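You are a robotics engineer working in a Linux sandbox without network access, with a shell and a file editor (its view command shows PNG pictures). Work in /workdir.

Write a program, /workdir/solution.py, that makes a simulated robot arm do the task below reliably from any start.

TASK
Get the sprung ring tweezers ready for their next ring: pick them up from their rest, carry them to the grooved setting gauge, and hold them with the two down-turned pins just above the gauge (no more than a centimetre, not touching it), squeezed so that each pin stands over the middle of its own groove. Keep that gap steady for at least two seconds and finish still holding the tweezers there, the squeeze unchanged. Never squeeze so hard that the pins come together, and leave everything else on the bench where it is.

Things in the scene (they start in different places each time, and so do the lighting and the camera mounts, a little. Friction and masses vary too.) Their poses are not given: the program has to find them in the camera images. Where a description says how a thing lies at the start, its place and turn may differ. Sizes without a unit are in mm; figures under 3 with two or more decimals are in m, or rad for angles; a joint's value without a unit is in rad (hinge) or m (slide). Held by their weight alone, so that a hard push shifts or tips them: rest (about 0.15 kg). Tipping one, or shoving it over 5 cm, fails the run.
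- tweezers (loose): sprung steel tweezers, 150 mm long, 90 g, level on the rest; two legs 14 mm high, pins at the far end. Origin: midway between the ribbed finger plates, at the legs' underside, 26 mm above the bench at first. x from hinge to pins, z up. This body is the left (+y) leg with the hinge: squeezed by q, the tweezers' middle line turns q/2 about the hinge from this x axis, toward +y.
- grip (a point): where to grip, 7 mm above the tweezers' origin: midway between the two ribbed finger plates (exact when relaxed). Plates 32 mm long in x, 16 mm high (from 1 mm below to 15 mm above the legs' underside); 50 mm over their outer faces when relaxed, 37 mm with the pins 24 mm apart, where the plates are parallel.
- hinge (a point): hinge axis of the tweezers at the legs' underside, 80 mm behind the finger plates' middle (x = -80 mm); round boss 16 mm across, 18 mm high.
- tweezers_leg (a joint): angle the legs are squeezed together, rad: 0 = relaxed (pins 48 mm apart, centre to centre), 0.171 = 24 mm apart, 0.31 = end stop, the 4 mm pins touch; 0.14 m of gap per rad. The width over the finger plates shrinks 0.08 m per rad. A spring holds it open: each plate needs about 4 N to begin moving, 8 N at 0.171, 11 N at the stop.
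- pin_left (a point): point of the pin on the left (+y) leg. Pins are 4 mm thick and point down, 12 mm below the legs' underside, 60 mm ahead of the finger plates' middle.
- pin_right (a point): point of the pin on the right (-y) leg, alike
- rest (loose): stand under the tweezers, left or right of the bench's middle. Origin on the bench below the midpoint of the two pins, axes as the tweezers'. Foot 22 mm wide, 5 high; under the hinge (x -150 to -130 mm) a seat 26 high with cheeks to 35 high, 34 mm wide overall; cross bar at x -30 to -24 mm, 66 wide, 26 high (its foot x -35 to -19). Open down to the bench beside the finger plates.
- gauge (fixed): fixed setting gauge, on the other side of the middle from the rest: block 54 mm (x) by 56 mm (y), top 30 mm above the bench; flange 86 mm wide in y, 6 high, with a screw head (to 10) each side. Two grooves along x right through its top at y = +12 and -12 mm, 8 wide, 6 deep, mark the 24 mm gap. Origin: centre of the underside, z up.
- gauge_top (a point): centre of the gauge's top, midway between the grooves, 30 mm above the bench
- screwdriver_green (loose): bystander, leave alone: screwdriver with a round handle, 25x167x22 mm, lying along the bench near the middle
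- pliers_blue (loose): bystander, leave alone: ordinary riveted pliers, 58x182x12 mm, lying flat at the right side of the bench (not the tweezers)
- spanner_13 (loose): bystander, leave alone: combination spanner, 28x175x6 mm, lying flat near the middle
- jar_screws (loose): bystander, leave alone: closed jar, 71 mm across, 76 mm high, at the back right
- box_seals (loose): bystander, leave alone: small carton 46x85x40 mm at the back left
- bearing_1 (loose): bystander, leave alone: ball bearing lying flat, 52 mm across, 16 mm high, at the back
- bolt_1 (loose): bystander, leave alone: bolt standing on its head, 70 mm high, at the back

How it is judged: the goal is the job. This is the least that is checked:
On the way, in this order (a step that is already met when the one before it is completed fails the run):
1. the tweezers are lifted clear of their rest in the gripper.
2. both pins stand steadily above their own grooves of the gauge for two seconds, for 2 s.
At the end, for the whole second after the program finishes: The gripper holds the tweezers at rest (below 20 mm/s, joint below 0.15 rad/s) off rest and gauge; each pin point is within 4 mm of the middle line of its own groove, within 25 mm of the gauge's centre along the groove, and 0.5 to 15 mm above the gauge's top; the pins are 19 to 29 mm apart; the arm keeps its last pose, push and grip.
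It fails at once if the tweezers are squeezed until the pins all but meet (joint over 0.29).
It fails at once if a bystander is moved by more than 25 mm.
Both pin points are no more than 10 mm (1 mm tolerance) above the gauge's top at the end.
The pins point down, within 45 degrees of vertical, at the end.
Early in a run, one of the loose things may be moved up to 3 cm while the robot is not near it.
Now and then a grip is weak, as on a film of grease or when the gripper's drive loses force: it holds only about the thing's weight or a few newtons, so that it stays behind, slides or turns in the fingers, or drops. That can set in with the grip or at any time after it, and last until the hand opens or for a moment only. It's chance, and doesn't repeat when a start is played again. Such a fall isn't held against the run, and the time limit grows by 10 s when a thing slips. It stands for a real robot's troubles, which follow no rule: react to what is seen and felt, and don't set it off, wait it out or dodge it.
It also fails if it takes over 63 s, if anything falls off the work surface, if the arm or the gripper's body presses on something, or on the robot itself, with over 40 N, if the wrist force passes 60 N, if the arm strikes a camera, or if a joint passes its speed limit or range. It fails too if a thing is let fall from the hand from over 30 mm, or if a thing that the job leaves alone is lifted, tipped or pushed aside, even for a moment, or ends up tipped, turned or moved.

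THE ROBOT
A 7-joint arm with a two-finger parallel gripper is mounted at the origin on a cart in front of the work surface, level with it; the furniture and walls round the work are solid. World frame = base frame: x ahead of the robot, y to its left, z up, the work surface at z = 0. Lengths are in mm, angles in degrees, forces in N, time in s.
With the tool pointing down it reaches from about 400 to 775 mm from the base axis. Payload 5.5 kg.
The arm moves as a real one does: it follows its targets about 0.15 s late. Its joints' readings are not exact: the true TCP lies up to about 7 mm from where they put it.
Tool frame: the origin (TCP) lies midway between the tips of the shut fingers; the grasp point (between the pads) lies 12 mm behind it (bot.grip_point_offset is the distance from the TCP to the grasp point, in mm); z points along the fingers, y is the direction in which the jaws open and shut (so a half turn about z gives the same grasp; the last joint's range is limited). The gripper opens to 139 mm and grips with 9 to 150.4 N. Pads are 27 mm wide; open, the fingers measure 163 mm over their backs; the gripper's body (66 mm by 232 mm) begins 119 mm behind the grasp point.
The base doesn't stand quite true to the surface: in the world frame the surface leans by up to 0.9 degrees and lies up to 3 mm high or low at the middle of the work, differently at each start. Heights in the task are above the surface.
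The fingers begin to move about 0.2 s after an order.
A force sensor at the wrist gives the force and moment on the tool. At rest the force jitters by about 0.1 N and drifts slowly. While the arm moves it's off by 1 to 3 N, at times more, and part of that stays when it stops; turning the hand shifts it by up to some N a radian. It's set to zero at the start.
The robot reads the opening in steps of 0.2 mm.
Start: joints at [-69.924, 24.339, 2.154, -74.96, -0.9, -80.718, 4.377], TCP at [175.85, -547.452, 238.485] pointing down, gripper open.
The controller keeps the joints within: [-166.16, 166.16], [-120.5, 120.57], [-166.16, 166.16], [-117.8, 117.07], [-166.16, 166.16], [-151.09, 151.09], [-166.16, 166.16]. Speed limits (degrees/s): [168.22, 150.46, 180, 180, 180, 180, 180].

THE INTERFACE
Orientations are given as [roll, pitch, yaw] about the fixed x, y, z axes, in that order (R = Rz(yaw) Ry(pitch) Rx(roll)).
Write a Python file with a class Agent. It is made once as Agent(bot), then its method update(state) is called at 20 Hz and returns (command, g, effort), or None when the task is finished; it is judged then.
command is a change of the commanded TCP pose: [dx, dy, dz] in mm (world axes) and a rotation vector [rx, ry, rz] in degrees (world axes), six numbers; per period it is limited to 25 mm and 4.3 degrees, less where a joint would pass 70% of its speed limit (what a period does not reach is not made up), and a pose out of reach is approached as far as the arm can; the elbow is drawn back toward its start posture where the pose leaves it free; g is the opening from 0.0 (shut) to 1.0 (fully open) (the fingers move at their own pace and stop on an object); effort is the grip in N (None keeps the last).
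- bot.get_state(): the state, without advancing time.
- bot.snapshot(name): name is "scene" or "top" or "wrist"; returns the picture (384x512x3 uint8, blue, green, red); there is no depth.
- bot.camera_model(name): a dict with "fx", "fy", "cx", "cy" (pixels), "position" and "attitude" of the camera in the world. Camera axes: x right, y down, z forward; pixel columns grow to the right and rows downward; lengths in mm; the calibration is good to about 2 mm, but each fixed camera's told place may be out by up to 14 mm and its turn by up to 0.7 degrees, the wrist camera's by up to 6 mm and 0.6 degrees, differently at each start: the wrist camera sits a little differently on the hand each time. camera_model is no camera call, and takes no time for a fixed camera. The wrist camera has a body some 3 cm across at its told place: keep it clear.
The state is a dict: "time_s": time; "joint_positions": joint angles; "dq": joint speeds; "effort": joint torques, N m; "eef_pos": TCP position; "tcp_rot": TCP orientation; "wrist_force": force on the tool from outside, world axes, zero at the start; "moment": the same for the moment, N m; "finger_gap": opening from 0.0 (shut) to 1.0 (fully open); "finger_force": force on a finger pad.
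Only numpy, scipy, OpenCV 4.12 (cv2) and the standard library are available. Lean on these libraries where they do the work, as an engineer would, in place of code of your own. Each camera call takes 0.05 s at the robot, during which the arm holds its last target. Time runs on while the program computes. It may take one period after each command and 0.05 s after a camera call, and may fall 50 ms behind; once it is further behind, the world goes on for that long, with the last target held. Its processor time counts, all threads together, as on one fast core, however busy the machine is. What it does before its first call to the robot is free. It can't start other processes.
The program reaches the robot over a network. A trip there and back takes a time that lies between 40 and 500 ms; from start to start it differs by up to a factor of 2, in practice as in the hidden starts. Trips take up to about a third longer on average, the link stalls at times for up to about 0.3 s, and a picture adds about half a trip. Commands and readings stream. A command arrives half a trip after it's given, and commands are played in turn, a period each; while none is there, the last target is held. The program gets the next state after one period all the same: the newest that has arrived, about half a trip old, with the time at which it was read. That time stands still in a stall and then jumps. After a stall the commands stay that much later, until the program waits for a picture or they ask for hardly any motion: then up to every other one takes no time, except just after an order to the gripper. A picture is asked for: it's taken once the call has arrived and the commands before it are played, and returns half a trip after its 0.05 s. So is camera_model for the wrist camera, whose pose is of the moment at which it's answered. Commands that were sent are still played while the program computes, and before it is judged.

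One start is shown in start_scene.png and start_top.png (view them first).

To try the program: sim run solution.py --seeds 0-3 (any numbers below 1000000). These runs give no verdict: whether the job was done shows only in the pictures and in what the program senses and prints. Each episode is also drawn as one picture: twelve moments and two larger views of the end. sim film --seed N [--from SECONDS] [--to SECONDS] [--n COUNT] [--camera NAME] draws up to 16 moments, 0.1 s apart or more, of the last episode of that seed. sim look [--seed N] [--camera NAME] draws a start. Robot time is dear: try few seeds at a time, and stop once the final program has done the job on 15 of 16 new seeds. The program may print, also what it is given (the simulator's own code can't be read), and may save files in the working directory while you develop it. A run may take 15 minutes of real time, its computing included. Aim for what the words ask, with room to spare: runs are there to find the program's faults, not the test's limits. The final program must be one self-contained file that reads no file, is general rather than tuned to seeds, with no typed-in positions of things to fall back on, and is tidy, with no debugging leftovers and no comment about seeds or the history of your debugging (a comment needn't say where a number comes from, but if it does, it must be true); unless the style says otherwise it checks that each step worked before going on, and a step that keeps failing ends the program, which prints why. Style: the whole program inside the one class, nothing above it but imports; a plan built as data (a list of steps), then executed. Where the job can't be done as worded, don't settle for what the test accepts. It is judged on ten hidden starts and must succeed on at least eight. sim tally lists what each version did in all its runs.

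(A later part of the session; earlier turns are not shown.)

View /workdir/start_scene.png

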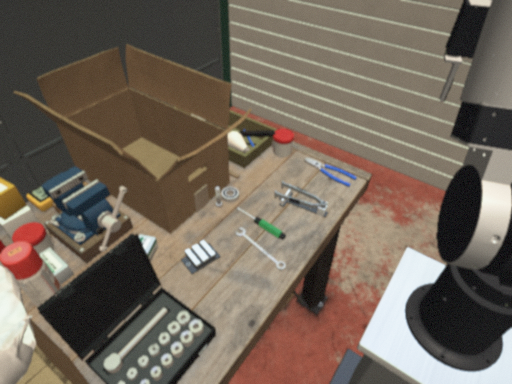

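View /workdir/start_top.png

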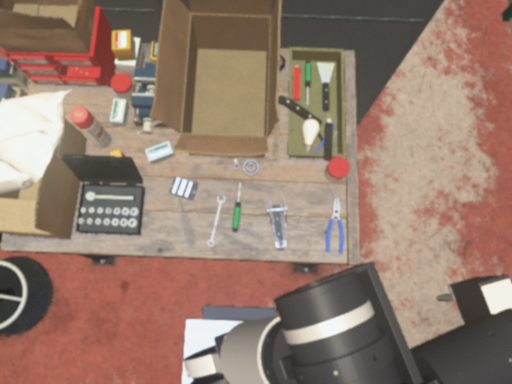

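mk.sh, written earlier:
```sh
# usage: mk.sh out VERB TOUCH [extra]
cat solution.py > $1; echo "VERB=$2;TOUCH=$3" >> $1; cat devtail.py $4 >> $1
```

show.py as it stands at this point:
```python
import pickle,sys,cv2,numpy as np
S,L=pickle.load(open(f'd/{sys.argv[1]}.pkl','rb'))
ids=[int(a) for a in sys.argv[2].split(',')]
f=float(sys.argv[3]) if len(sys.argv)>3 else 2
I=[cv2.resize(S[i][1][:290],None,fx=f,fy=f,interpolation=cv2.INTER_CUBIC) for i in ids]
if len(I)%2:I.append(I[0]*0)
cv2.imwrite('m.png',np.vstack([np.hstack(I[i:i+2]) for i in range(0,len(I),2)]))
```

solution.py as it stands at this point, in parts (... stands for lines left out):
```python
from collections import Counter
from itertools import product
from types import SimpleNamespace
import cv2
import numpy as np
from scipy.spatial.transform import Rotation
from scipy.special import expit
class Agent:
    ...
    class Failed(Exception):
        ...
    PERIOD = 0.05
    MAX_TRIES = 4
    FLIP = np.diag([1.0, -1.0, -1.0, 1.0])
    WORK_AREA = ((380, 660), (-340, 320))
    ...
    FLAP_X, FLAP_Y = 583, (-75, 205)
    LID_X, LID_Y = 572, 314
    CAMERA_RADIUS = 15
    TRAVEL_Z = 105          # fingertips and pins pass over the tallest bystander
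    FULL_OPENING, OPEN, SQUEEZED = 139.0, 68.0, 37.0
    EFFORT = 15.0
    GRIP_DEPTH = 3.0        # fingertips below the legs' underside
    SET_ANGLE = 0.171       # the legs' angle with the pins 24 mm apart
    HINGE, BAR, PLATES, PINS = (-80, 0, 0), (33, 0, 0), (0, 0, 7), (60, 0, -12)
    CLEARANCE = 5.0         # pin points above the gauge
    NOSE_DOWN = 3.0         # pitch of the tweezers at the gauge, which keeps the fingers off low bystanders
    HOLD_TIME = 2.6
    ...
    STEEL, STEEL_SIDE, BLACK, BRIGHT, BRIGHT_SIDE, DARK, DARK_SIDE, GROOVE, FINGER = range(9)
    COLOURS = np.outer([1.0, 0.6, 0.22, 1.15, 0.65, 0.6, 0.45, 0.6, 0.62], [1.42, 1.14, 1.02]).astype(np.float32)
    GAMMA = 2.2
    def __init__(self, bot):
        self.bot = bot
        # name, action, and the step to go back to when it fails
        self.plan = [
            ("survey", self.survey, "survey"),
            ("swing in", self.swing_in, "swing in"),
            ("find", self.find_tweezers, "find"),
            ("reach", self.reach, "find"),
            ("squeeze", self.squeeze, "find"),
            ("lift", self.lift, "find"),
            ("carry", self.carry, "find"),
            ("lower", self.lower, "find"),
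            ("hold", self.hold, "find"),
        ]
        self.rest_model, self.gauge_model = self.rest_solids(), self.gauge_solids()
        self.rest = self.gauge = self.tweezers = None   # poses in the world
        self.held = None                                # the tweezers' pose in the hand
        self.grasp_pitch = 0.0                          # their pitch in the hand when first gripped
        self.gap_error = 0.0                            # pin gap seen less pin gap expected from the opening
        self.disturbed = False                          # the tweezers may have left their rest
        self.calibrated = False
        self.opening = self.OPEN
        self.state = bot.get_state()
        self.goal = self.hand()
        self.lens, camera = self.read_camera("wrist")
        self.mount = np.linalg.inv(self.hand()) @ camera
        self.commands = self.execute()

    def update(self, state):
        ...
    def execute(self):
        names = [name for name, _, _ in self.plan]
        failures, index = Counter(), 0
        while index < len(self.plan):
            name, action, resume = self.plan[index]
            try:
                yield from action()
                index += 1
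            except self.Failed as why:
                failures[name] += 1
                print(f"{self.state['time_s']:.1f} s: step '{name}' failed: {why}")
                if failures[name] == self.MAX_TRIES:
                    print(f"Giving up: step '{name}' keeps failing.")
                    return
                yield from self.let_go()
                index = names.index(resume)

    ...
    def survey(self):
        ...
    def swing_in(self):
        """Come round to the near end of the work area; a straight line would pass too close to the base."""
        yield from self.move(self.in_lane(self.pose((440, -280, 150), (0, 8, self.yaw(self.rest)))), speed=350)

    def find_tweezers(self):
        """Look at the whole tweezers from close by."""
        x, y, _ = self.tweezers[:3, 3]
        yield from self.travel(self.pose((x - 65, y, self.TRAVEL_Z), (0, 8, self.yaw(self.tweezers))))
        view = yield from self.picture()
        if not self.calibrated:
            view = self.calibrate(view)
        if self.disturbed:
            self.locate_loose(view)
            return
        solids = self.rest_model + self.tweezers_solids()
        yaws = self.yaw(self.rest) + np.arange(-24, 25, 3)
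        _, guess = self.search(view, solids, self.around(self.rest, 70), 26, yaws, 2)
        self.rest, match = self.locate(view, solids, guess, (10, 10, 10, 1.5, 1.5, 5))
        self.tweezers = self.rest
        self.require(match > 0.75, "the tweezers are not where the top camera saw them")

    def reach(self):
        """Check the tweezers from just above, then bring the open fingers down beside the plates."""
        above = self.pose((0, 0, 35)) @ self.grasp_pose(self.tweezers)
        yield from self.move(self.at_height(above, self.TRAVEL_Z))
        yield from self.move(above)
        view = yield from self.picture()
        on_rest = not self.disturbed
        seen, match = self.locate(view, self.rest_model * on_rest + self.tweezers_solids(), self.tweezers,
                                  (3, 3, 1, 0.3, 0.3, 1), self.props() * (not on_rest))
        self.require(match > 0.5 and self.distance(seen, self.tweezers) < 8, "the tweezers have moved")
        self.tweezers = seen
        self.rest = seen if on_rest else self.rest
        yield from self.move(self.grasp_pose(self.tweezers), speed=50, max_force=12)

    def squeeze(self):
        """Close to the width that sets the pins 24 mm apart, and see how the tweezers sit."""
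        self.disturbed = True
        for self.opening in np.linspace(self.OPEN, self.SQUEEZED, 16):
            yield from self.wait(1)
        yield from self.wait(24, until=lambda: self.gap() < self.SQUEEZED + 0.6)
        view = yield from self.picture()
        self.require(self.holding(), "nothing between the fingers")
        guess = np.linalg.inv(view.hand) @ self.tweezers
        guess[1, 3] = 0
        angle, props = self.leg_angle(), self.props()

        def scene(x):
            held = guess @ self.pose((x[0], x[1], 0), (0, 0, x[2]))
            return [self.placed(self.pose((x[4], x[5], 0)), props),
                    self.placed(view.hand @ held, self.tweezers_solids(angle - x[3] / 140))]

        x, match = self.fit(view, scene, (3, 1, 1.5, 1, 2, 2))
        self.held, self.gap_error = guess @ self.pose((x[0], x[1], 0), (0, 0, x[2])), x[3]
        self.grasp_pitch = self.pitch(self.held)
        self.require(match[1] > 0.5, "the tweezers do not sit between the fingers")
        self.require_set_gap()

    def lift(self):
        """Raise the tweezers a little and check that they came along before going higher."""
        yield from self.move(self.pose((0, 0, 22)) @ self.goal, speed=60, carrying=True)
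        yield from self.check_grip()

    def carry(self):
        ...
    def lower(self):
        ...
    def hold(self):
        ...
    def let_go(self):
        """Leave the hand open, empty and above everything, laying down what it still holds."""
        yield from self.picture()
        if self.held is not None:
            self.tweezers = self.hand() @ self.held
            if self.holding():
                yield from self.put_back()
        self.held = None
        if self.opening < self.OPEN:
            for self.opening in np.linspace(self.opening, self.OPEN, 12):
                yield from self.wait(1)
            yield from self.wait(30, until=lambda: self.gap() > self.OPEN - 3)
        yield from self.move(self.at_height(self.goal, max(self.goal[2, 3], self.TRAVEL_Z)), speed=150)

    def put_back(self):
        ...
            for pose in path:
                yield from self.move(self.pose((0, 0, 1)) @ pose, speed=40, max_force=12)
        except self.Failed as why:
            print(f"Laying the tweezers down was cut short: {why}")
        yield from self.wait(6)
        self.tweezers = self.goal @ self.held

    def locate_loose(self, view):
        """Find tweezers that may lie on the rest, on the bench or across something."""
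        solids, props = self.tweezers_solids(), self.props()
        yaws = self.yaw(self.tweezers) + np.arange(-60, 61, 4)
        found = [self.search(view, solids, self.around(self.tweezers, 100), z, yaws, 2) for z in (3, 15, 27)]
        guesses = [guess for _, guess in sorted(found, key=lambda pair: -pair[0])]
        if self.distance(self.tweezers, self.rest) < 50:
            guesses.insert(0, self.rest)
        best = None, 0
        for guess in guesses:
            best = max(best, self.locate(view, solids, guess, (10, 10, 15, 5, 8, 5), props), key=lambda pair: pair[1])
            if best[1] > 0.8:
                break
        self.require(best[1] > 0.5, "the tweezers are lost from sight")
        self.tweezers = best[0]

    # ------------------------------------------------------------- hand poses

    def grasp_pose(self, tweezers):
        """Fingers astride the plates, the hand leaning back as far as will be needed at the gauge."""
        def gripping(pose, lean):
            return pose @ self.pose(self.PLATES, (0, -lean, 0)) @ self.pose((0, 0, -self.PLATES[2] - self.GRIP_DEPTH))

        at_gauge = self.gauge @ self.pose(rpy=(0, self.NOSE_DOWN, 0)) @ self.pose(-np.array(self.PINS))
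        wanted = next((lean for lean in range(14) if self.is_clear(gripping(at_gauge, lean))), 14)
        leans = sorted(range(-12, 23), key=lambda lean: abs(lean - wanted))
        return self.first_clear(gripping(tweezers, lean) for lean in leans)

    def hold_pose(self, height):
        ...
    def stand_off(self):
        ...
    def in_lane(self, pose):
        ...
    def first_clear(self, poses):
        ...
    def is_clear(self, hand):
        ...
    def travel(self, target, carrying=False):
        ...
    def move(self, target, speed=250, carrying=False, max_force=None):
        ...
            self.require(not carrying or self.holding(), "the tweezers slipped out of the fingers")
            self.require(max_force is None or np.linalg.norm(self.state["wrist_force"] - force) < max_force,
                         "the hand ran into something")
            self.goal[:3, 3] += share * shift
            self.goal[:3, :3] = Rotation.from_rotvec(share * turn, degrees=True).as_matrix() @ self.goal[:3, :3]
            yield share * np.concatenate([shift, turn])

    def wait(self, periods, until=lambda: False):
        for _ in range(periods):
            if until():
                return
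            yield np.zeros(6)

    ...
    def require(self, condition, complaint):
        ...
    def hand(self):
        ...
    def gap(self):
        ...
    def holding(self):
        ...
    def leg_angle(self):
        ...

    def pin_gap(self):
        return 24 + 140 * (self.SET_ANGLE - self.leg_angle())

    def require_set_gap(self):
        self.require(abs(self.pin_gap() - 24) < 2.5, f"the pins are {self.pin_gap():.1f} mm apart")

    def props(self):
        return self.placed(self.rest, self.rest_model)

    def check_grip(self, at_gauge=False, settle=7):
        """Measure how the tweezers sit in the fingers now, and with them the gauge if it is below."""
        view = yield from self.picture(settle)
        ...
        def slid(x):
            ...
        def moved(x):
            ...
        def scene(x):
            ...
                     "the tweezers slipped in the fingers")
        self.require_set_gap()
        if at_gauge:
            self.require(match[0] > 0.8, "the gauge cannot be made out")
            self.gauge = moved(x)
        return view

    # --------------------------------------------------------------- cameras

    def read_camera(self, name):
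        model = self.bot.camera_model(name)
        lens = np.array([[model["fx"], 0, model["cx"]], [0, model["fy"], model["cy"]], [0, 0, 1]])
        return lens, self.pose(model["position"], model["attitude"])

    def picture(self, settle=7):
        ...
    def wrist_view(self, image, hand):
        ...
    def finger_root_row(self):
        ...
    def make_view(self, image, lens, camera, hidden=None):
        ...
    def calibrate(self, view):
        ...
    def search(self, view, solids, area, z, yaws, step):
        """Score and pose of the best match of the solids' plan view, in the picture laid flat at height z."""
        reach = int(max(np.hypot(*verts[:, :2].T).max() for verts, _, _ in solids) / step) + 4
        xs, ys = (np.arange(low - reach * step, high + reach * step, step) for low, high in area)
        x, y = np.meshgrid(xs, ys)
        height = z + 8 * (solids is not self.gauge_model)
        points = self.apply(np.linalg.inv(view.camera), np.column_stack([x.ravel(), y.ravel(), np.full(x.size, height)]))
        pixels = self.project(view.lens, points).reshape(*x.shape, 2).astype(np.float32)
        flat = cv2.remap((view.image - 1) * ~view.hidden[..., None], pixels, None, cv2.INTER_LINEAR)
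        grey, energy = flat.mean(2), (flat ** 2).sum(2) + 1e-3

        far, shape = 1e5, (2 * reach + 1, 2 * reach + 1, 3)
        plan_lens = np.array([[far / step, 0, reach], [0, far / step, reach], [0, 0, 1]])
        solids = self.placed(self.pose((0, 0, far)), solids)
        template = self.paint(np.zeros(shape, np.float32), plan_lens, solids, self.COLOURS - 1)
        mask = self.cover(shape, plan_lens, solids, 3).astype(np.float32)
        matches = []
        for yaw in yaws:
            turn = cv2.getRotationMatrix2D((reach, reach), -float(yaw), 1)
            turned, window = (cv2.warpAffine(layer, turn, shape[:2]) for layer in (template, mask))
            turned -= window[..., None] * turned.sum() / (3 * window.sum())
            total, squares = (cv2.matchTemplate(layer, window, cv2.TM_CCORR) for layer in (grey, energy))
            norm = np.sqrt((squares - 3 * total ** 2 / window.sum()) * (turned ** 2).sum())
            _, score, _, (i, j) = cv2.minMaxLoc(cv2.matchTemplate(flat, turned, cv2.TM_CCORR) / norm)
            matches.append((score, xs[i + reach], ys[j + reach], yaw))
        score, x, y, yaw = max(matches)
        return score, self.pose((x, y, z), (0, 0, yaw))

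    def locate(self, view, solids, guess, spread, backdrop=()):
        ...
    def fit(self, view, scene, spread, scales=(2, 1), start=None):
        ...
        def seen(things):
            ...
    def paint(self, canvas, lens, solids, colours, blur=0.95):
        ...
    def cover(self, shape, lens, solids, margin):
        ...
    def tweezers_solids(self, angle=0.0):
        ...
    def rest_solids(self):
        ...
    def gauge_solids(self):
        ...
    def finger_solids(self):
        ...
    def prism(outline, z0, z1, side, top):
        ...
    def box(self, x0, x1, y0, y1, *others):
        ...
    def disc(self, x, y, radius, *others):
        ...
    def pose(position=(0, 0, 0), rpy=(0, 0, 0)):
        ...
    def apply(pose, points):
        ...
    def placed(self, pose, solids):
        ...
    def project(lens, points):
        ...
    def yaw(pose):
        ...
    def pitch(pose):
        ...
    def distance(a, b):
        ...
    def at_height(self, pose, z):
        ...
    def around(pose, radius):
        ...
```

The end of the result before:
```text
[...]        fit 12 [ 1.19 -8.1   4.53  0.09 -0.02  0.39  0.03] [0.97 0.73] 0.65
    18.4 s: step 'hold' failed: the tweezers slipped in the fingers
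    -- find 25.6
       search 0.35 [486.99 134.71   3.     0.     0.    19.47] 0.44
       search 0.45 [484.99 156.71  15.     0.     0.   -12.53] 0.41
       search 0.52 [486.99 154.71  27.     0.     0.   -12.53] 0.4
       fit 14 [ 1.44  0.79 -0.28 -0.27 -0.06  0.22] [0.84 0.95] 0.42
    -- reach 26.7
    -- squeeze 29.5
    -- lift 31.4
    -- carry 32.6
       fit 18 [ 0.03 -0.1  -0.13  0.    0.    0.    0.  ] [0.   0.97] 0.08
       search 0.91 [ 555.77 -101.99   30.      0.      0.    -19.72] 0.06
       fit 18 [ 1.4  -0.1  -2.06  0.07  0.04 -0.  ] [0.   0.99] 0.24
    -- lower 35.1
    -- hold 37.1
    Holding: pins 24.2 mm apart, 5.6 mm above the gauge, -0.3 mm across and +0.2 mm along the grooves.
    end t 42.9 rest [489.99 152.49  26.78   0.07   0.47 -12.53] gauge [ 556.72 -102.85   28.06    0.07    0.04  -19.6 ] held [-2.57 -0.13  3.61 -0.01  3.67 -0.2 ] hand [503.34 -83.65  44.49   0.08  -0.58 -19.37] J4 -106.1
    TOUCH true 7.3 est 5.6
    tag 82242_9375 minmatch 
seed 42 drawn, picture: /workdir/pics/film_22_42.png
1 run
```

```bash
cd /workdir; cat > show2.py <<'E'
import pickle,sys,cv2,numpy as np
V,L=pickle.load(open(f'd/{sys.argv[1]}.pkl','rb'))
ids=[int(a) for a in sys.argv[2].split(',')]
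I=[cv2.putText(cv2.resize(V[i]['raw'][:270,90:390],None,fx=1.6,fy=1.6,interpolation=cv2.INTER_CUBIC),f"{i} {V[i]['step']}",(5,20),0,.7,(0,0,255),2) for i in ids]
while len(I)%4:I.append(I[0]*0)
cv2.imwrite('m.png',np.vstack([np.hstack(I[i:i+4]) for i in range(0,len(I),4)]))
E
python3 show2.py 82247_9138 4,5,6,7,8,9,10; python3 - <<'E'
import pickle,numpy as np
V,L=pickle.load(open('/workdir/d/82247_9138.pkl','rb'))
for n,s in L:
    if 18.3<s['time_s']<22.5: print(n,round(s['time_s'],2),s['eef_pos'].round(1),s['wrist_force'].round(1),round(s['finger_gap']*139,1))
E
sim film --seed 41 --from 16 --to 34 --n 12 --camera wrist
```

View /workdir/m.png

View /workdir/pics/film_21_41.png

```text
reach 18.52 [485.5 102.5  37.2] [-0.5 -0.3 -0.2] 68.0
reach 18.57 [485.5 102.5  37.2] [-0.7 -0.3 -0.1] 68.0
reach 18.62 [485.5 102.5  37.2] [-0.6 -0.3 -0.3] 68.0
reach 18.66 [485.5 102.5  37.2] [-0.7 -0.1 -0.1] 68.0
reach 18.71 [485.5 102.5  37.1] [-0.7 -0.3 -0.1] 68.0
reach 18.77 [485.6 102.4  36.6] [-0.4 -0.2 -0. ] 68.0
reach 18.82 [485.6 102.4  35.7] [-0.6 -0.2  0.5] 68.0
reach 18.87 [485.5 102.4  34.5] [-0.4  0.   0.6] 68.0
reach 18.89 [485.5 102.3  33.8] [-0.   0.2  0.3] 68.0
reach 18.97 [485.3 102.1  31.1] [ 0.1 -0.3 -0.3] 68.0
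reach 19.02 [485.1 101.9  29.2] [-0.3 -0.  -0.5] 68.0
reach 19.06 [485.1 101.8  27.5] [-0.1 -0.3 -0.1] 68.0
reach 19.12 [485.2 101.7  25.1] [-0.7  0.1 -0.4] 68.0
reach 19.17 [485.2 101.6  22.8] [-0.  -0.6 -0.9] 68.0
reach 19.2 [485.2 101.4  21.2] [-0.6 -0.1 -0.9] 68.0
reach 19.27 [485.2 101.2  17.9] [-0.7 -0.  -0.6] 68.0
reach 19.32 [485.2 101.   15.5] [-1.  -0.3 -0.3] 68.0
reach 19.35 [485.2 100.8  13.9] [-0.6 -0.3 -0.1] 68.0
reach 19.4 [485.3 100.6  11.6] [-0.5  0.5 -0.3] 68.0
reach 19.45 [485.4 100.5   9.6] [-0.1  0.7 -0.3] 68.0
reach 19.51 [485.4 100.3   7.3] [ 0.2 -0.2  0.7] 68.0
squeeze 19.57 [485.4 100.1   5.4] [ 0.2 -0.  -0. ] 68.0
squeeze 19.6 [485.5 100.    4.6] [-2.2  2.1 12.2] 68.0
squeeze 19.66 [485.6  99.9   3.7] [-7.9  9.  47.4] 68.0
squeeze 19.72 [485.6 100.    3.5] [-10.2   8.   52.4] 68.0
squeeze 19.72 [485.6 100.    3.5] [-10.2   8.   52.4] 68.0
squeeze 19.82 [485.6 100.    3.5] [-11.3   6.2  49.8] 68.0
squeeze 19.86 [485.6 100.1   3.5] [-11.5   6.1  49.8] 68.0
squeeze 19.92 [485.6  99.8   3.5] [-10.9  -1.9  43.6] 66.9
squeeze 19.97 [485.8  99.5   3.5] [-7.9 -4.  38.1] 65.3
squeeze 20.02 [485.8  99.3   3.6] [-7.1 -4.9 37.5] 63.5
squeeze 20.07 [485.9  99.2   3.5] [-7.2 -5.4 38. ] 61.9
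squeeze 20.12 [485.9  99.1   3.5] [-6.8 -5.9 38. ] 59.9
squeeze 20.16 [486.   99.    3.6] [-6.3 -6.1 37.8] 58.4
squeeze 20.22 [486.1  99.    3.6] [-6.2 -6.4 37.4] 55.9
squeeze 20.27 [486.1  99.    3.6] [-6.  -6.2 37.5] 53.9
squeeze 20.31 [486.1  99.    3.6] [-5.8 -6.6 37.4] 52.2
squeeze 20.37 [486.2  99.    3.6] [-5.9 -6.6 37.2] 49.7
squeeze 20.39 [486.2  99.    3.6] [-5.8 -6.5 37.1] 48.8
squeeze 20.46 [486.2  99.    3.6] [-5.9 -6.7 37.6] 46.1
squeeze 20.5 [486.2  99.    3.6] [-5.8 -6.6 37.7] 44.4
squeeze 20.57 [486.2  99.    3.6] [-5.8 -6.6 37.7] 41.5
squeeze 20.61 [486.2  99.1   3.6] [-5.8 -6.6 38.1] 39.9
squeeze 20.67 [486.3  99.1   3.6] [-5.8 -6.4 38.2] 38.1
squeeze 20.71 [486.3  99.    3.6] [-5.7 -6.5 38.3] 37.5
squeeze 20.77 [486.3  99.1   3.6] [-6.  -6.8 38.4] 37.4
squeeze 20.81 [486.3  99.1   3.6] [-6.2 -7.2 38.4] 37.4
squeeze 20.87 [486.3  99.    3.6] [-6.3 -6.9 38.2] 37.4
squeeze 20.92 [486.3  99.    3.6] [-6.4 -6.6 38.1] 37.4
squeeze 20.96 [486.3  99.    3.6] [-6.4 -6.7 38.1] 37.4
squeeze 21.02 [486.3  99.    3.6] [-6.4 -6.7 38.1] 37.4
squeeze 21.07 [486.3  99.    3.6] [-6.4 -6.7 38.1] 37.4
lift 21.43 [486.3  99.    3.6] [-6.4 -6.6 38. ] 37.4
lift 21.48 [486.3  99.    3.6] [-6.5 -6.7 38.2] 37.4
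lift 21.53 [486.3  99.    3.6] [-6.4 -6.7 38. ] 37.4
lift 21.58 [486.3  99.    3.6] [-6.4 -6.7 38.1] 37.4
lift 21.63 [486.3  99.1   3.6] [-5.8 -5.7 36.9] 37.4
lift 21.68 [486.3  99.    3.8] [-0.2 -5.5 18.7] 37.2
lift 21.73 [486.1  99.2   4.3] [ 0.8 -0.7  2. ] 37.2
lift 21.77 [485.2  99.2   5.4] [-0.7 -0.9 -2.6] 37.2
lift 21.82 [484.4  99.3   7.3] [-1.8 -0.4 -2. ] 37.2
lift 21.82 [484.4  99.3   7.3] [-1.8 -0.4 -2. ] 37.2
lift 21.82 [484.4  99.3   7.3] [-1.8 -0.4 -2. ] 37.2
lift 21.98 [485.2 100.9  16.7] [-1.1 -0.7  0.2] 37.2
lift 22.03 [485.8 101.1  20.1] [-1.  -0.2  0.5] 37.2
lift 22.08 [486.4 101.2  22. ] [ 0.1 -0.4  0.1] 37.2
lift 22.13 [486.3 101.1  22.8] [-0.4 -0.1 -0.8] 37.2
lift 22.16 [486.1 101.   23. ] [-0.6 -0.3 -0.5] 37.2
lift 22.23 [485.7 100.7  23.5] [-0.7 -0.5 -0.5] 37.2
lift 22.28 [485.5 100.5  23.6] [-0.4 -0.1 -0.9] 37.2
picture: /workdir/pics/part_0_41.png
```

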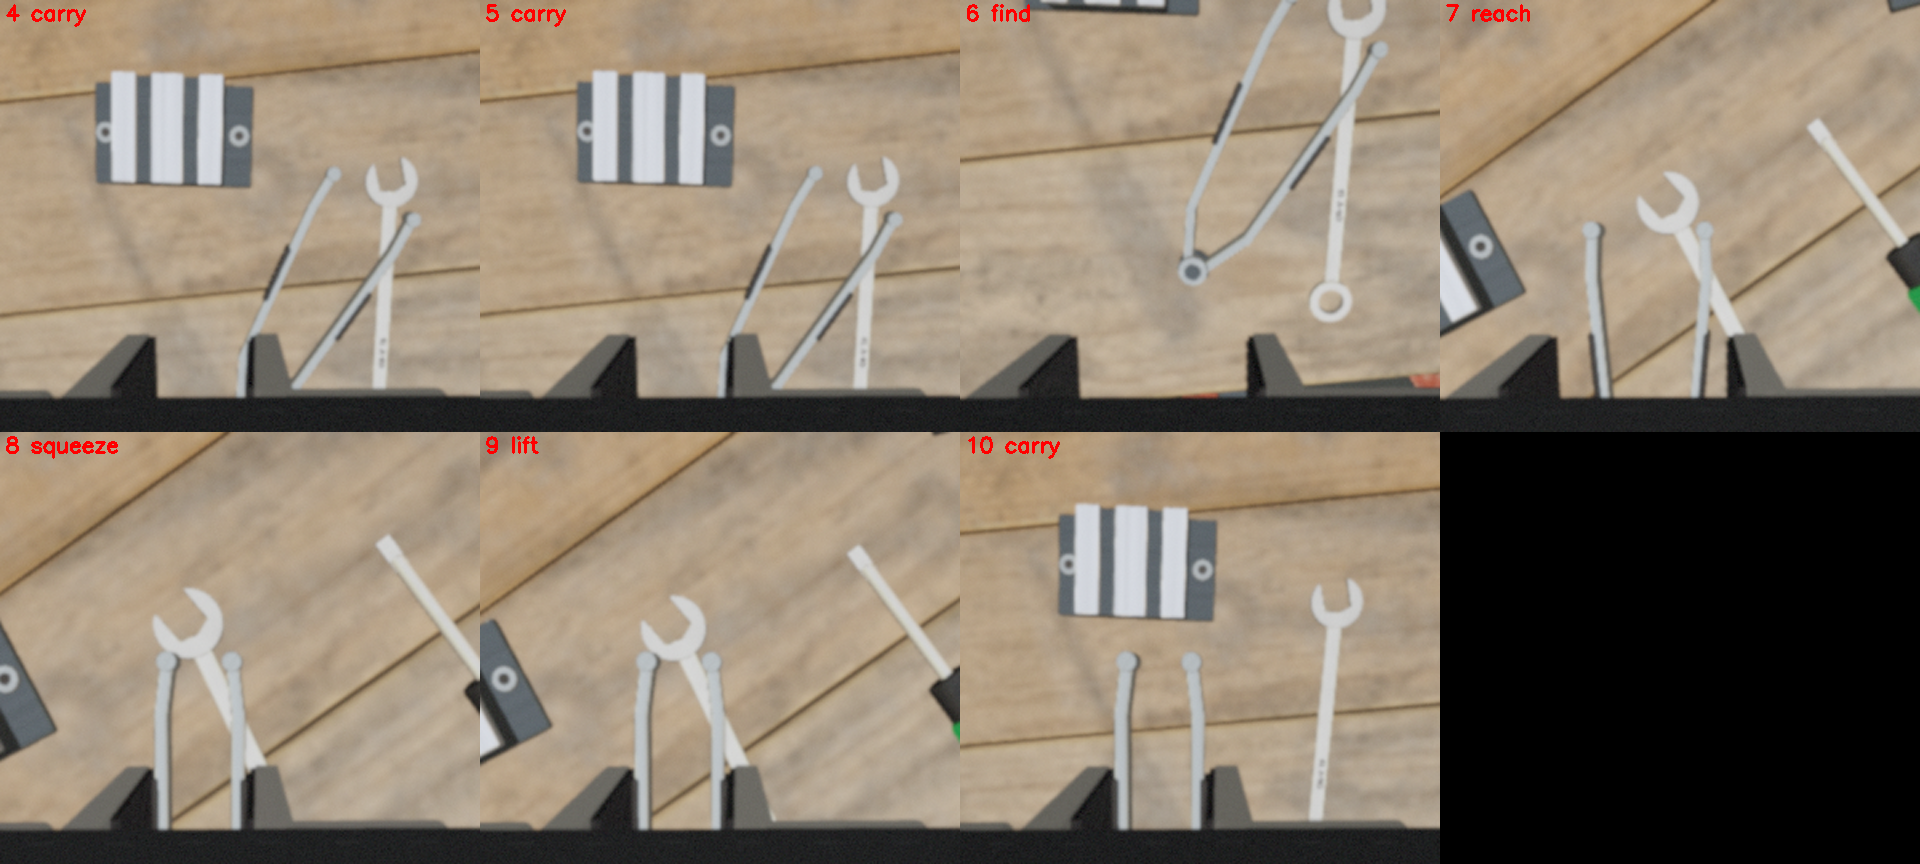

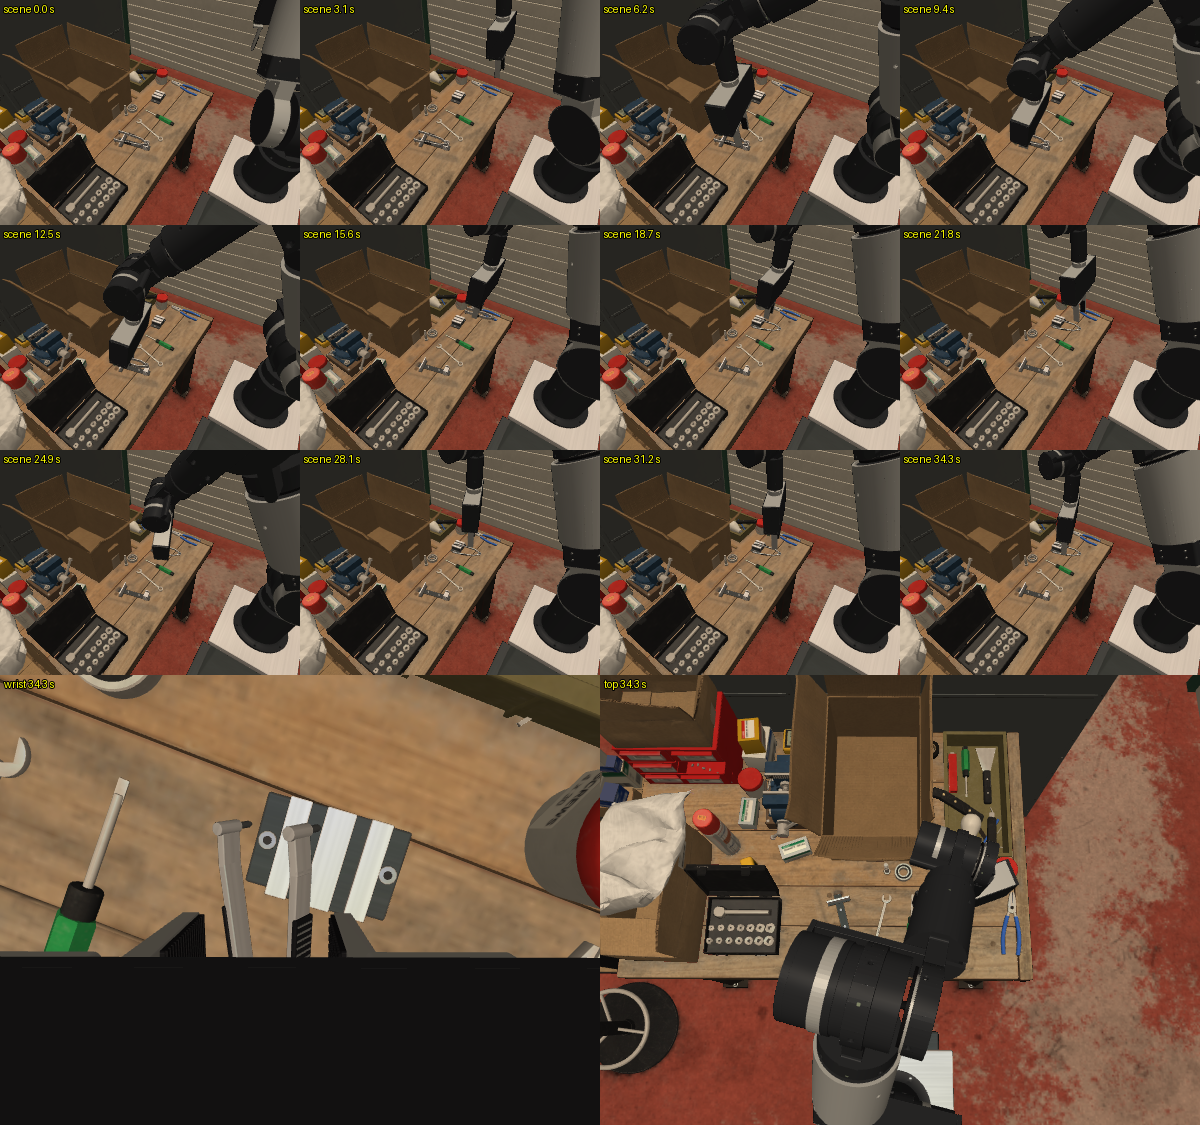

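```bash
cd /workdir; python3 - <<'E'
s=open('solution.py').read()
def rep(a,b,n=1):
    global s
    assert s.count(a)>=1,a
    s=s.replace(a,b)
def block(a,b,new):
    global s
    i=s.index(a);j=s.index(b,i);s=s[:i]+new+s[j:]
rep("(0, 8, self.yaw(self.rest))","(0, 4, self.yaw(self.rest))")
rep('''        x, y, _ = self.tweezers[:3, 3]
        yield from self.travel(self.pose((x - 65, y, self.TRAVEL_Z), (0, 8, self.yaw(self.tweezers))))
''','''        x, y, _ = self.tweezers[:3, 3]
        height = self.TRAVEL_Z + 70 * self.failures["find"]
        yield from self.travel(self.pose((x - 65, y, height), (0, 4, np.clip(self.yaw(self.tweezers), -40, 40))))
''')
rep("        failures, index = Counter(), 0\n","        index = 0\n")
rep(" failures[name]"," self.failures[name]")
rep("        self.rest_model, self","        self.failures = Counter()\n        self.rest_model, self")
block("    def reach(self)","    def lift(self)",'''    def reach(self):
        """Check the tweezers from just above, then bring the open fingers down beside the plates."""
        above = self.pose((0, 0, 35)) @ self.grasp_pose(self.tweezers)
        yield from self.move(self.at_height(above, self.TRAVEL_Z))
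        yield from self.move(above)
        view = yield from self.picture()
        if self.disturbed:
            seen, match = self.locate(view, self.tweezers_solids(), self.tweezers, (3, 3, 2, 1, 1, 1), self.props(view))
        else:
            seen, match = self.locate(view, self.rest_model + self.tweezers_solids(), self.rest, (3, 3, 1, 0.3, 0.3, 1))
            self.rest = seen
        self.require(match > 0.7 and self.distance(seen, self.tweezers) < 8, "the tweezers are not where they were seen")
        self.tweezers = seen
        if self.distance(self.tweezers, self.rest) < 8:
            yield from self.move(self.grasp_pose(seen), speed=50, max_force=12)
        else:
            yield from self.feel_down(self.grasp_pose(seen))

    def squeeze(self):
        """Close to the width that sets the pins 24 mm apart, and see how the tweezers sit."""
        self.disturbed = True
        for self.opening in np.linspace(self.OPEN, self.SQUEEZED, 16):
            yield from self.wait(1)
        yield from self.wait(24, until=lambda: self.gap() < self.SQUEEZED + 0.6)
        view = yield from self.picture()
        self.require(self.holding(), "nothing between the fingers")
        # The pads centre the tweezers and set them square; what stays free is x, z and pitch.
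        lying = np.linalg.inv(view.hand) @ self.tweezers
        self.held = self.pose((lying[0, 3], 0, lying[2, 3]), (0, self.pitch(lying), 0))
        if self.distance(self.tweezers, self.rest) < 8:
            self.require(self.measure_seating(view) > 0.6, "the tweezers do not sit between the fingers")
        else:
            self.held = self.seating @ self.held
            self.measure_grip(view)
        self.grasp_pitch = self.pitch(self.held)
        self.require_set_gap()

''')
block("    def props(self)","    # --------------------------------------------------------------- cameras",'''    def props(self, view):
        """The solids of the rest and the gauge, if they are near the hand."""
        return [solid for pose, model in ((self.rest, self.rest_model), (self.gauge, self.gauge_model))
                if np.linalg.norm((pose - view.hand)[:2, 3]) < 160 for solid in self.placed(pose, model)]

    def bench_height(self, y):
        levels = sorted([(self.rest[1, 3], self.rest[2, 3] - 26), (self.gauge[1, 3], self.gauge[2, 3] - 30)])
        return np.interp(y, *zip(*levels))

    def check_grip(self, at_gauge=False, settle=7):
        """Take a picture and make sure that the tweezers are held and squeezed as they should be."""
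        view = yield from self.picture(settle)
        self.require(self.holding(), "the tweezers slipped out of the fingers")
        self.measure_grip(view, at_gauge)
        forward, _, up = self.apply(self.held, self.PLATES)
        self.require(abs(forward) < 11 and up > 2 and abs(self.pitch(self.held) - self.grasp_pitch) < 10,
                     "the tweezers slipped in the fingers")
        self.require_set_gap()
        return view

    def measure_seating(self, view):
        """With the tweezers still on the rest, which fixes their height, measure their squeeze and sideways place."""
        guess, angle = self.held, self.leg_angle()

        def scene(x):
            held = self.pose((x[0], x[1], 0), (0, 0, x[2])) @ guess
            return [self.placed(self.pose((x[4], x[5], 0)) @ self.rest, self.rest_model),
                    self.placed(view.hand @ held, self.tweezers_solids(angle - x[3] / 140))]

        x, match = self.fit(view, scene, (3, 1, 1.5, 1, 2, 2))
        if match[1] > 0.6:
            self.seating = self.pose((0, x[1], 0), (0, 0, x[2]))
            self.held = self.pose((x[0], 0, 0)) @ self.seating @ guess
            self.gap_error += x[3]
        return match[1]

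    def measure_grip(self, view, at_gauge=False):
        """Measure how the tweezers have slid or turned between the pads, and with them the gauge if it is below."""
        solids, before, props = self.tweezers_solids(self.leg_angle()), self.held, self.props(view)

        def slid(x):
            return before @ self.pose((x[0], 0, x[1] + self.PLATES[2]), (0, x[2], 0)) @ self.pose(-np.array(self.PLATES))

        def gauge(x):
            return self.gauge @ self.pose(x[3:6], (0, 0, x[6]))

        def scene(x):
            below = self.placed(gauge(x), self.gauge_model) if len(x) > 3 else props
            return [below, self.placed(view.hand @ slid(x), solids)]

        gauge_spread = (3, 3, 3, 1) if at_gauge else ()
        x, match = self.fit(view, scene, (3, 3, 5, *gauge_spread), scales=(1,))
        if match[1] < 0.75:
            trials = [self.fit(view, scene, (8, 8, 90), (2,), (0, -4, pitch)) for pitch in (-70, -45, -22, 0, 25)]
            start = max(trials, key=lambda trial: trial[1][1])[0]
            x, match = self.fit(view, scene, (8, 8, 90, *gauge_spread), (1,), (*start, *x[3:]))
        self.require(match[1] > 0.5, "the tweezers cannot be made out in the fingers")
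        self.held = slid(x)
        if at_gauge:
            self.require(match[0] > 0.8, "the gauge cannot be made out")
            self.gauge = gauge(x)

''')
rep("        self.gap_error = 0.0 ","        self.seating = np.eye(4)                        # their sideways offset between the pads\n        self.gap_error = 0.0 ")
rep('''            if self.holding():
                yield from self.put_back()
''','''            sunk_onto_gauge = (self.apply(self.held, self.PLATES)[2] < 0
                               and np.linalg.norm(self.apply(self.tweezers, self.PINS) - self.gauge[:3, 3]) < 22)
            if self.holding() and sunk_onto_gauge:
                yield from self.feel_down(self.pose((0, 0, -12)) @ self.goal)
            elif self.holding():
                yield from self.put_back()
''')
block("    def locate_loose","    # ------------------------------------------------------------- hand poses",'''    def locate_loose(self, view):
        """Find tweezers that may lie on the rest, on the bench or across something."""
        solids, props = self.tweezers_solids(), self.props(view)
        spread = (10, 10, 15, 15, 8, 5)
        best = None, 0
        if self.distance(self.tweezers, self.rest) < 50:
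            best = self.locate(view, solids, self.rest, spread, props)
        if best[1] < 0.85:
            wider = 1 + self.failures["find"]
            area, yaws = self.around(self.tweezers, 100 * wider), self.yaw(self.tweezers) + wider * np.arange(-60, 61, 4)
            bench, found = self.bench_height(self.tweezers[1, 3]), []
            for height, roll, pitch in ((7, 0, -5), (23, 0, -16), (22, 30, -12), (22, -30, -12), (28, 0, 0)):
                tilt = self.pose(rpy=(roll, pitch, 0))
                score, pose = self.search(view, self.placed(tilt, solids), area, bench + height, yaws, 2)
                found.append((score, pose @ tilt))
            for _, guess in sorted(found, key=lambda pair: -pair[0]):
                best = max(best, self.locate(view, solids, guess, spread, props), key=lambda pair: pair[1])
                if best[1] > 0.85:
                    break
        self.require(best[1] > 0.7, "the tweezers cannot be made out on the bench")
        self.tweezers = best[0]

''')
rep('''        leans = sorted(range(-12, 23), key=lambda lean: abs(lean - wanted))
        return self.first_clear(gripping(tweezers, lean) for lean in leans)
''','''        leans = sorted(range(-20, 23), key=lambda lean: abs(lean - wanted))
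        roll, pitch, yaw = Rotation.from_matrix(tweezers[:3, :3]).as_euler("xyz", degrees=True)
        unrolled = self.pose(self.apply(tweezers, self.PLATES), (np.clip(roll, -8, 8), pitch, yaw))
        hand = self.first_clear(gripping(unrolled @ self.pose(-np.array(self.PLATES)), lean) for lean in leans)
        lowest = self.apply(hand, list(product((-14, 14), (-45, 45), (0,))))[:, 2].min()
        return self.pose((0, 0, max(self.bench_height(hand[1, 3]) + 7 - lowest, 0))) @ hand
''')
rep('''    def wait(self''','''    def feel_down(self, target):
        """Go down to the target where something may be in the way; at a touch, back off a little and stay there."""
        free = self.bench_height(target[1, 3]) + 33
        yield from self.move(self.at_height(target, np.clip(free, target[2, 3], self.goal[2, 3])), speed=50, max_force=12)
        yield from self.wait(8)
        force, step = self.state["wrist_force"][2], np.array([0, 0, -5 * self.PERIOD, 0, 0, 0])
        steps = int((target[2, 3] - self.goal[2, 3]) / step[2])
        for count in range(steps + 8):
            if self.state["wrist_force"][2] - force > 4:
                rise = self.state["eef_pos"][2] + 1.5 - self.goal[2, 3]
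                self.goal[2, 3] += rise
                yield np.array([0, 0, rise, 0, 0, 0])
                return
            self.goal[2, 3] += step[2] * (count < steps)
            yield step * (count < steps)

    def wait(self''')
# plan view seen from above, outer plate faces drawn when they face the camera
rep('''        solids = self.placed(self.pose((0, 0, far)), solids)''','''        solids = self.placed(self.pose((0, 0, far)), solids)''')
rep('''        height = z + 8 * (solids is not self.gauge_model)
        points = self.apply(np.linalg.inv(view.camera), np.column_stack([x.ravel(), y.ravel(), np.full(x.size, height)]))
''','''        top = max(np.median([verts[0, 2] for verts, _, _ in solids]), 0)
        points = self.apply(np.linalg.inv(view.camera), np.column_stack([x.ravel(), y.ravel(), np.full(x.size, z + 0.6 * top)]))
''')
open('solution.py','w').write(s)
E
cat > f.sh <<'E'
sh mk.sh dev.py 1 1; echo "FAKE=$2" >> dev.py; cat fake.py >> dev.py; sim run dev.py --seeds $1 | grep -v "^ *fit [0-9]* \[[-0. 1-9]*\] \[0.9. 0.9.\]" | sed '/-- swing/,/-- squeeze/d'
E
sh mk.sh dev.py 0 1; sim run dev.py --seeds 100-107
```

```text
seed 100: ran (26.32 s, 0.94 s of it while the program computed)
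  peaks (forces smoothed over 0.04 s; joint_speed as a share of its limit): {'wrist_N': 3.55, 'joint_speed': 0.22}
  printed:
    Holding: pins 24.0 mm apart, 6.2 mm above the gauge, -0.3 mm across and +0.0 mm along the grooves.
    end t 19.9 rest [523.31 109.51  22.75  -0.24   1.37   7.06] gauge [ 594.69 -202.17   25.23    0.46    0.89   12.51] held [-4.05 -0.14  3.59  0.   10.4  -0.06] hand [ 541.61 -214.28   44.01    0.46   -6.49   12.66] J4 -109.3
    TOUCH true 7.8 est 6.2
    tag 82235_9724 minmatch S0.75 S0.87 fi0.98 S0.73 fi0.98 re0.99 sq0.98 li0.97 ca0.96 S0.89 ca0.99 lo0.97 ho0.97
seed 101: ran (24.77 s, 1.03 s of it while the program computed)
  peaks (forces smoothed over 0.04 s; joint_speed as a share of its limit): {'wrist_N': 3.97, 'joint_speed': 0.24}
  printed:
    Holding: pins 23.8 mm apart, 5.4 mm above the gauge, -0.1 mm across and -0.1 mm along the grooves.
    end t 18.9 rest [ 450.32 -218.52   20.72    0.06   -0.08    4.8 ] gauge [553.06  49.17  23.21  -0.31  -0.15  -5.55] held [-2.83 -0.05  2.72  0.    3.97 -0.05] hand [496.84  54.61  40.56  -0.31  -1.1   -5.36] J4 -108.4
    TOUCH true 6.5 est 5.4
    tag 82211_9723 minmatch S0.77 S0.87 fi0.99 S0.76 fi0.98 re0.99 sq0.99 li0.99 ca0.98 S0.86 ca1.00 lo0.99 ho0.99
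seed 102: ran (26.22 s, 0.62 s of it while the program computed)
  peaks (forces smoothed over 0.04 s; joint_speed as a share of its limit): {'wrist_N': 3.77, 'joint_speed': 0.21}
  printed:
    Holding: pins 23.9 mm apart, 5.7 mm above the gauge, -0.2 mm across and +0.2 mm along the grooves.
    end t 20.6 rest [452.81 223.    23.69  -0.29   0.75  -8.8 ] gauge [ 514.39 -116.9    23.92    0.4     0.78    1.79] held [-2.34  0.    3.63  0.    1.33 -0.13] hand [ 457.82 -118.94   41.38    0.41    2.38    2.02] J4 -109.2
    TOUCH true 6.0 est 5.7
    tag 82137_9723 minmatch S0.74 S0.89 fi0.99 S0.75 fi0.98 re0.99 sq0.98 li0.98 ca0.96 S0.88 ca1.00 lo0.97 ho0.97
seed 103: ran (25.79 s, 0.87 s of it while the program computed)
  peaks (forces smoothed over 0.04 s; joint_speed as a share of its limit): {'wrist_N': 3.82, 'joint_speed': 0.19}
  printed:
    Holding: pins 24.0 mm apart, 5.5 mm above the gauge, -0.3 mm across and -0.3 mm along the grooves.
    end t 19.0 rest [ 499.71 -196.59   20.13    0.19    0.45   16.79] gauge [516.65 137.05  24.31  -0.14   0.56   7.52] held [-2.97  0.01  2.84  0.    2.57 -0.38] hand [460.79 129.74  42.64  -0.13   1.63   7.96] J4 -105.0
    TOUCH true 8.3 est 5.5
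    tag 82223_9722 minmatch S0.78 S0.90 fi0.96 S0.74 fi0.98 re0.99 sq0.98 li0.98 ca0.97 S0.91 ca1.00 lo0.97 ho0.97
seed 104: ran (25.12 s, 0.88 s of it while the program computed)
  peaks (forces smoothed over 0.04 s; joint_speed as a share of its limit): {'wrist_N': 3.79, 'joint_speed': 0.23}
  printed:
    Holding: pins 23.9 mm apart, 5.8 mm above the gauge, -0.5 mm across and +0.1 mm along the grooves.
    end t 19.2 rest [ 474.17 -211.91   21.      0.8     0.62   13.17] gauge [534.75 156.08  26.34  -0.     0.59  -5.88] held [-2.59  0.01  2.88 -0.    1.21 -0.48] hand [478.39 161.84  44.48   0.02   2.63  -5.47] J4 -107.6
    TOUCH true 6.4 est 5.8
    tag 82085_9837 minmatch S0.78 S0.89 fi0.99 S0.79 fi0.98 re0.98 sq0.97 li0.98 ca0.96 S0.91 ca1.00 lo0.97 ho0.97
seed 105: ran (24.67 s, 0.89 s of it while the program computed)
  peaks (forces smoothed over 0.04 s; joint_speed as a share of its limit): {'wrist_N': 4.05, 'joint_speed': 0.16}
  printed:
    Holding: pins 23.8 mm apart, 5.3 mm above the gauge, +0.5 mm across and +0.0 mm along the grooves.
    end t 18.6 rest [497.23 -84.64  27.06   0.01   0.95  -7.64] gauge [557.45 235.66  29.88   0.22   1.07  17.76] held [-2.66  0.16  2.55 -0.    2.93  0.01] hand [503.85 218.74  48.8    0.22   1.08  17.75] J4 -107.1
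    TOUCH true 6.6 est 5.3
    tag 82077_9838 minmatch S0.81 S0.87 fi0.98 S0.82 fi0.97 re0.99 sq0.98 li0.97 ca0.93 S0.84 ca0.99 lo0.97 ho0.97
seed 106: ran (24.67 s, 0.89 s of it while the program computed)
  peaks (forces smoothed over 0.04 s; joint_speed as a share of its limit): {'wrist_N': 3.85, 'joint_speed': 0.26}
  printed:
    Holding: pins 24.0 mm apart, 6.2 mm above the gauge, +0.1 mm across and -0.1 mm along the grooves.
    end t 18.2 rest [ 514.98 -133.79   20.87    1.04   -0.38   -1.44] gauge [574.01 163.33  26.89   0.77  -0.07 -13.97] held [-3.75 -0.06  3.88 -0.    9.57  0.1 ] hand [520.41 176.61  44.56   0.79  -6.65 -14.23] J4 -108.7
    TOUCH true 7.6 est 6.2
    tag 82293_9842 minmatch S0.77 S0.90 fi0.99 S0.76 fi0.98 re0.98 sq0.98 li0.97 ca0.93 S0.84 ca0.99 lo0.97 ho0.97
seed 107: ran (26.27 s, 0.97 s of it while the program computed)
  peaks (forces smoothed over 0.04 s; joint_speed as a share of its limit): {'wrist_N': 3.7, 'joint_speed': 0.23}
  printed:
    Holding: pins 23.8 mm apart, 5.8 mm above the gauge, -0.4 mm across and +0.1 mm along the grooves.
    end t 20.4 rest [522.13  68.89  22.17   0.03   0.99  11.54] gauge [ 572.07 -257.99   26.77    0.76    0.37   23.21] held [-3.89 -0.12  2.84 -0.    8.06 -0.07] hand [ 521.77 -279.73   45.26    0.76   -4.78   23.18] J4 -109.6
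    TOUCH true 6.3 est 5.8
    tag 82112_9852 minmatch S0.76 S0.88 fi0.99 S0.77 fi0.98 re0.99 sq0.99 li0.98 ca0.96 S0.87 ca0.99 lo0.98 ho0.98
seed 100 drawn, picture: /workdir/pics/film_30_100.png
seed 101 drawn, picture: /workdir/pics/film_30_101.png
seed 102 drawn, picture: /workdir/pics/film_30_102.png
seed 103 drawn, picture: /workdir/pics/film_30_103.png
seed 104 drawn, picture: /workdir/pics/film_30_104.png
seed 105 drawn, picture: /workdir/pics/film_30_105.png
seed 106 drawn, picture: /workdir/pics/film_30_106.png
seed 107 drawn, picture: /workdir/pics/film_30_107.png
8 run
```

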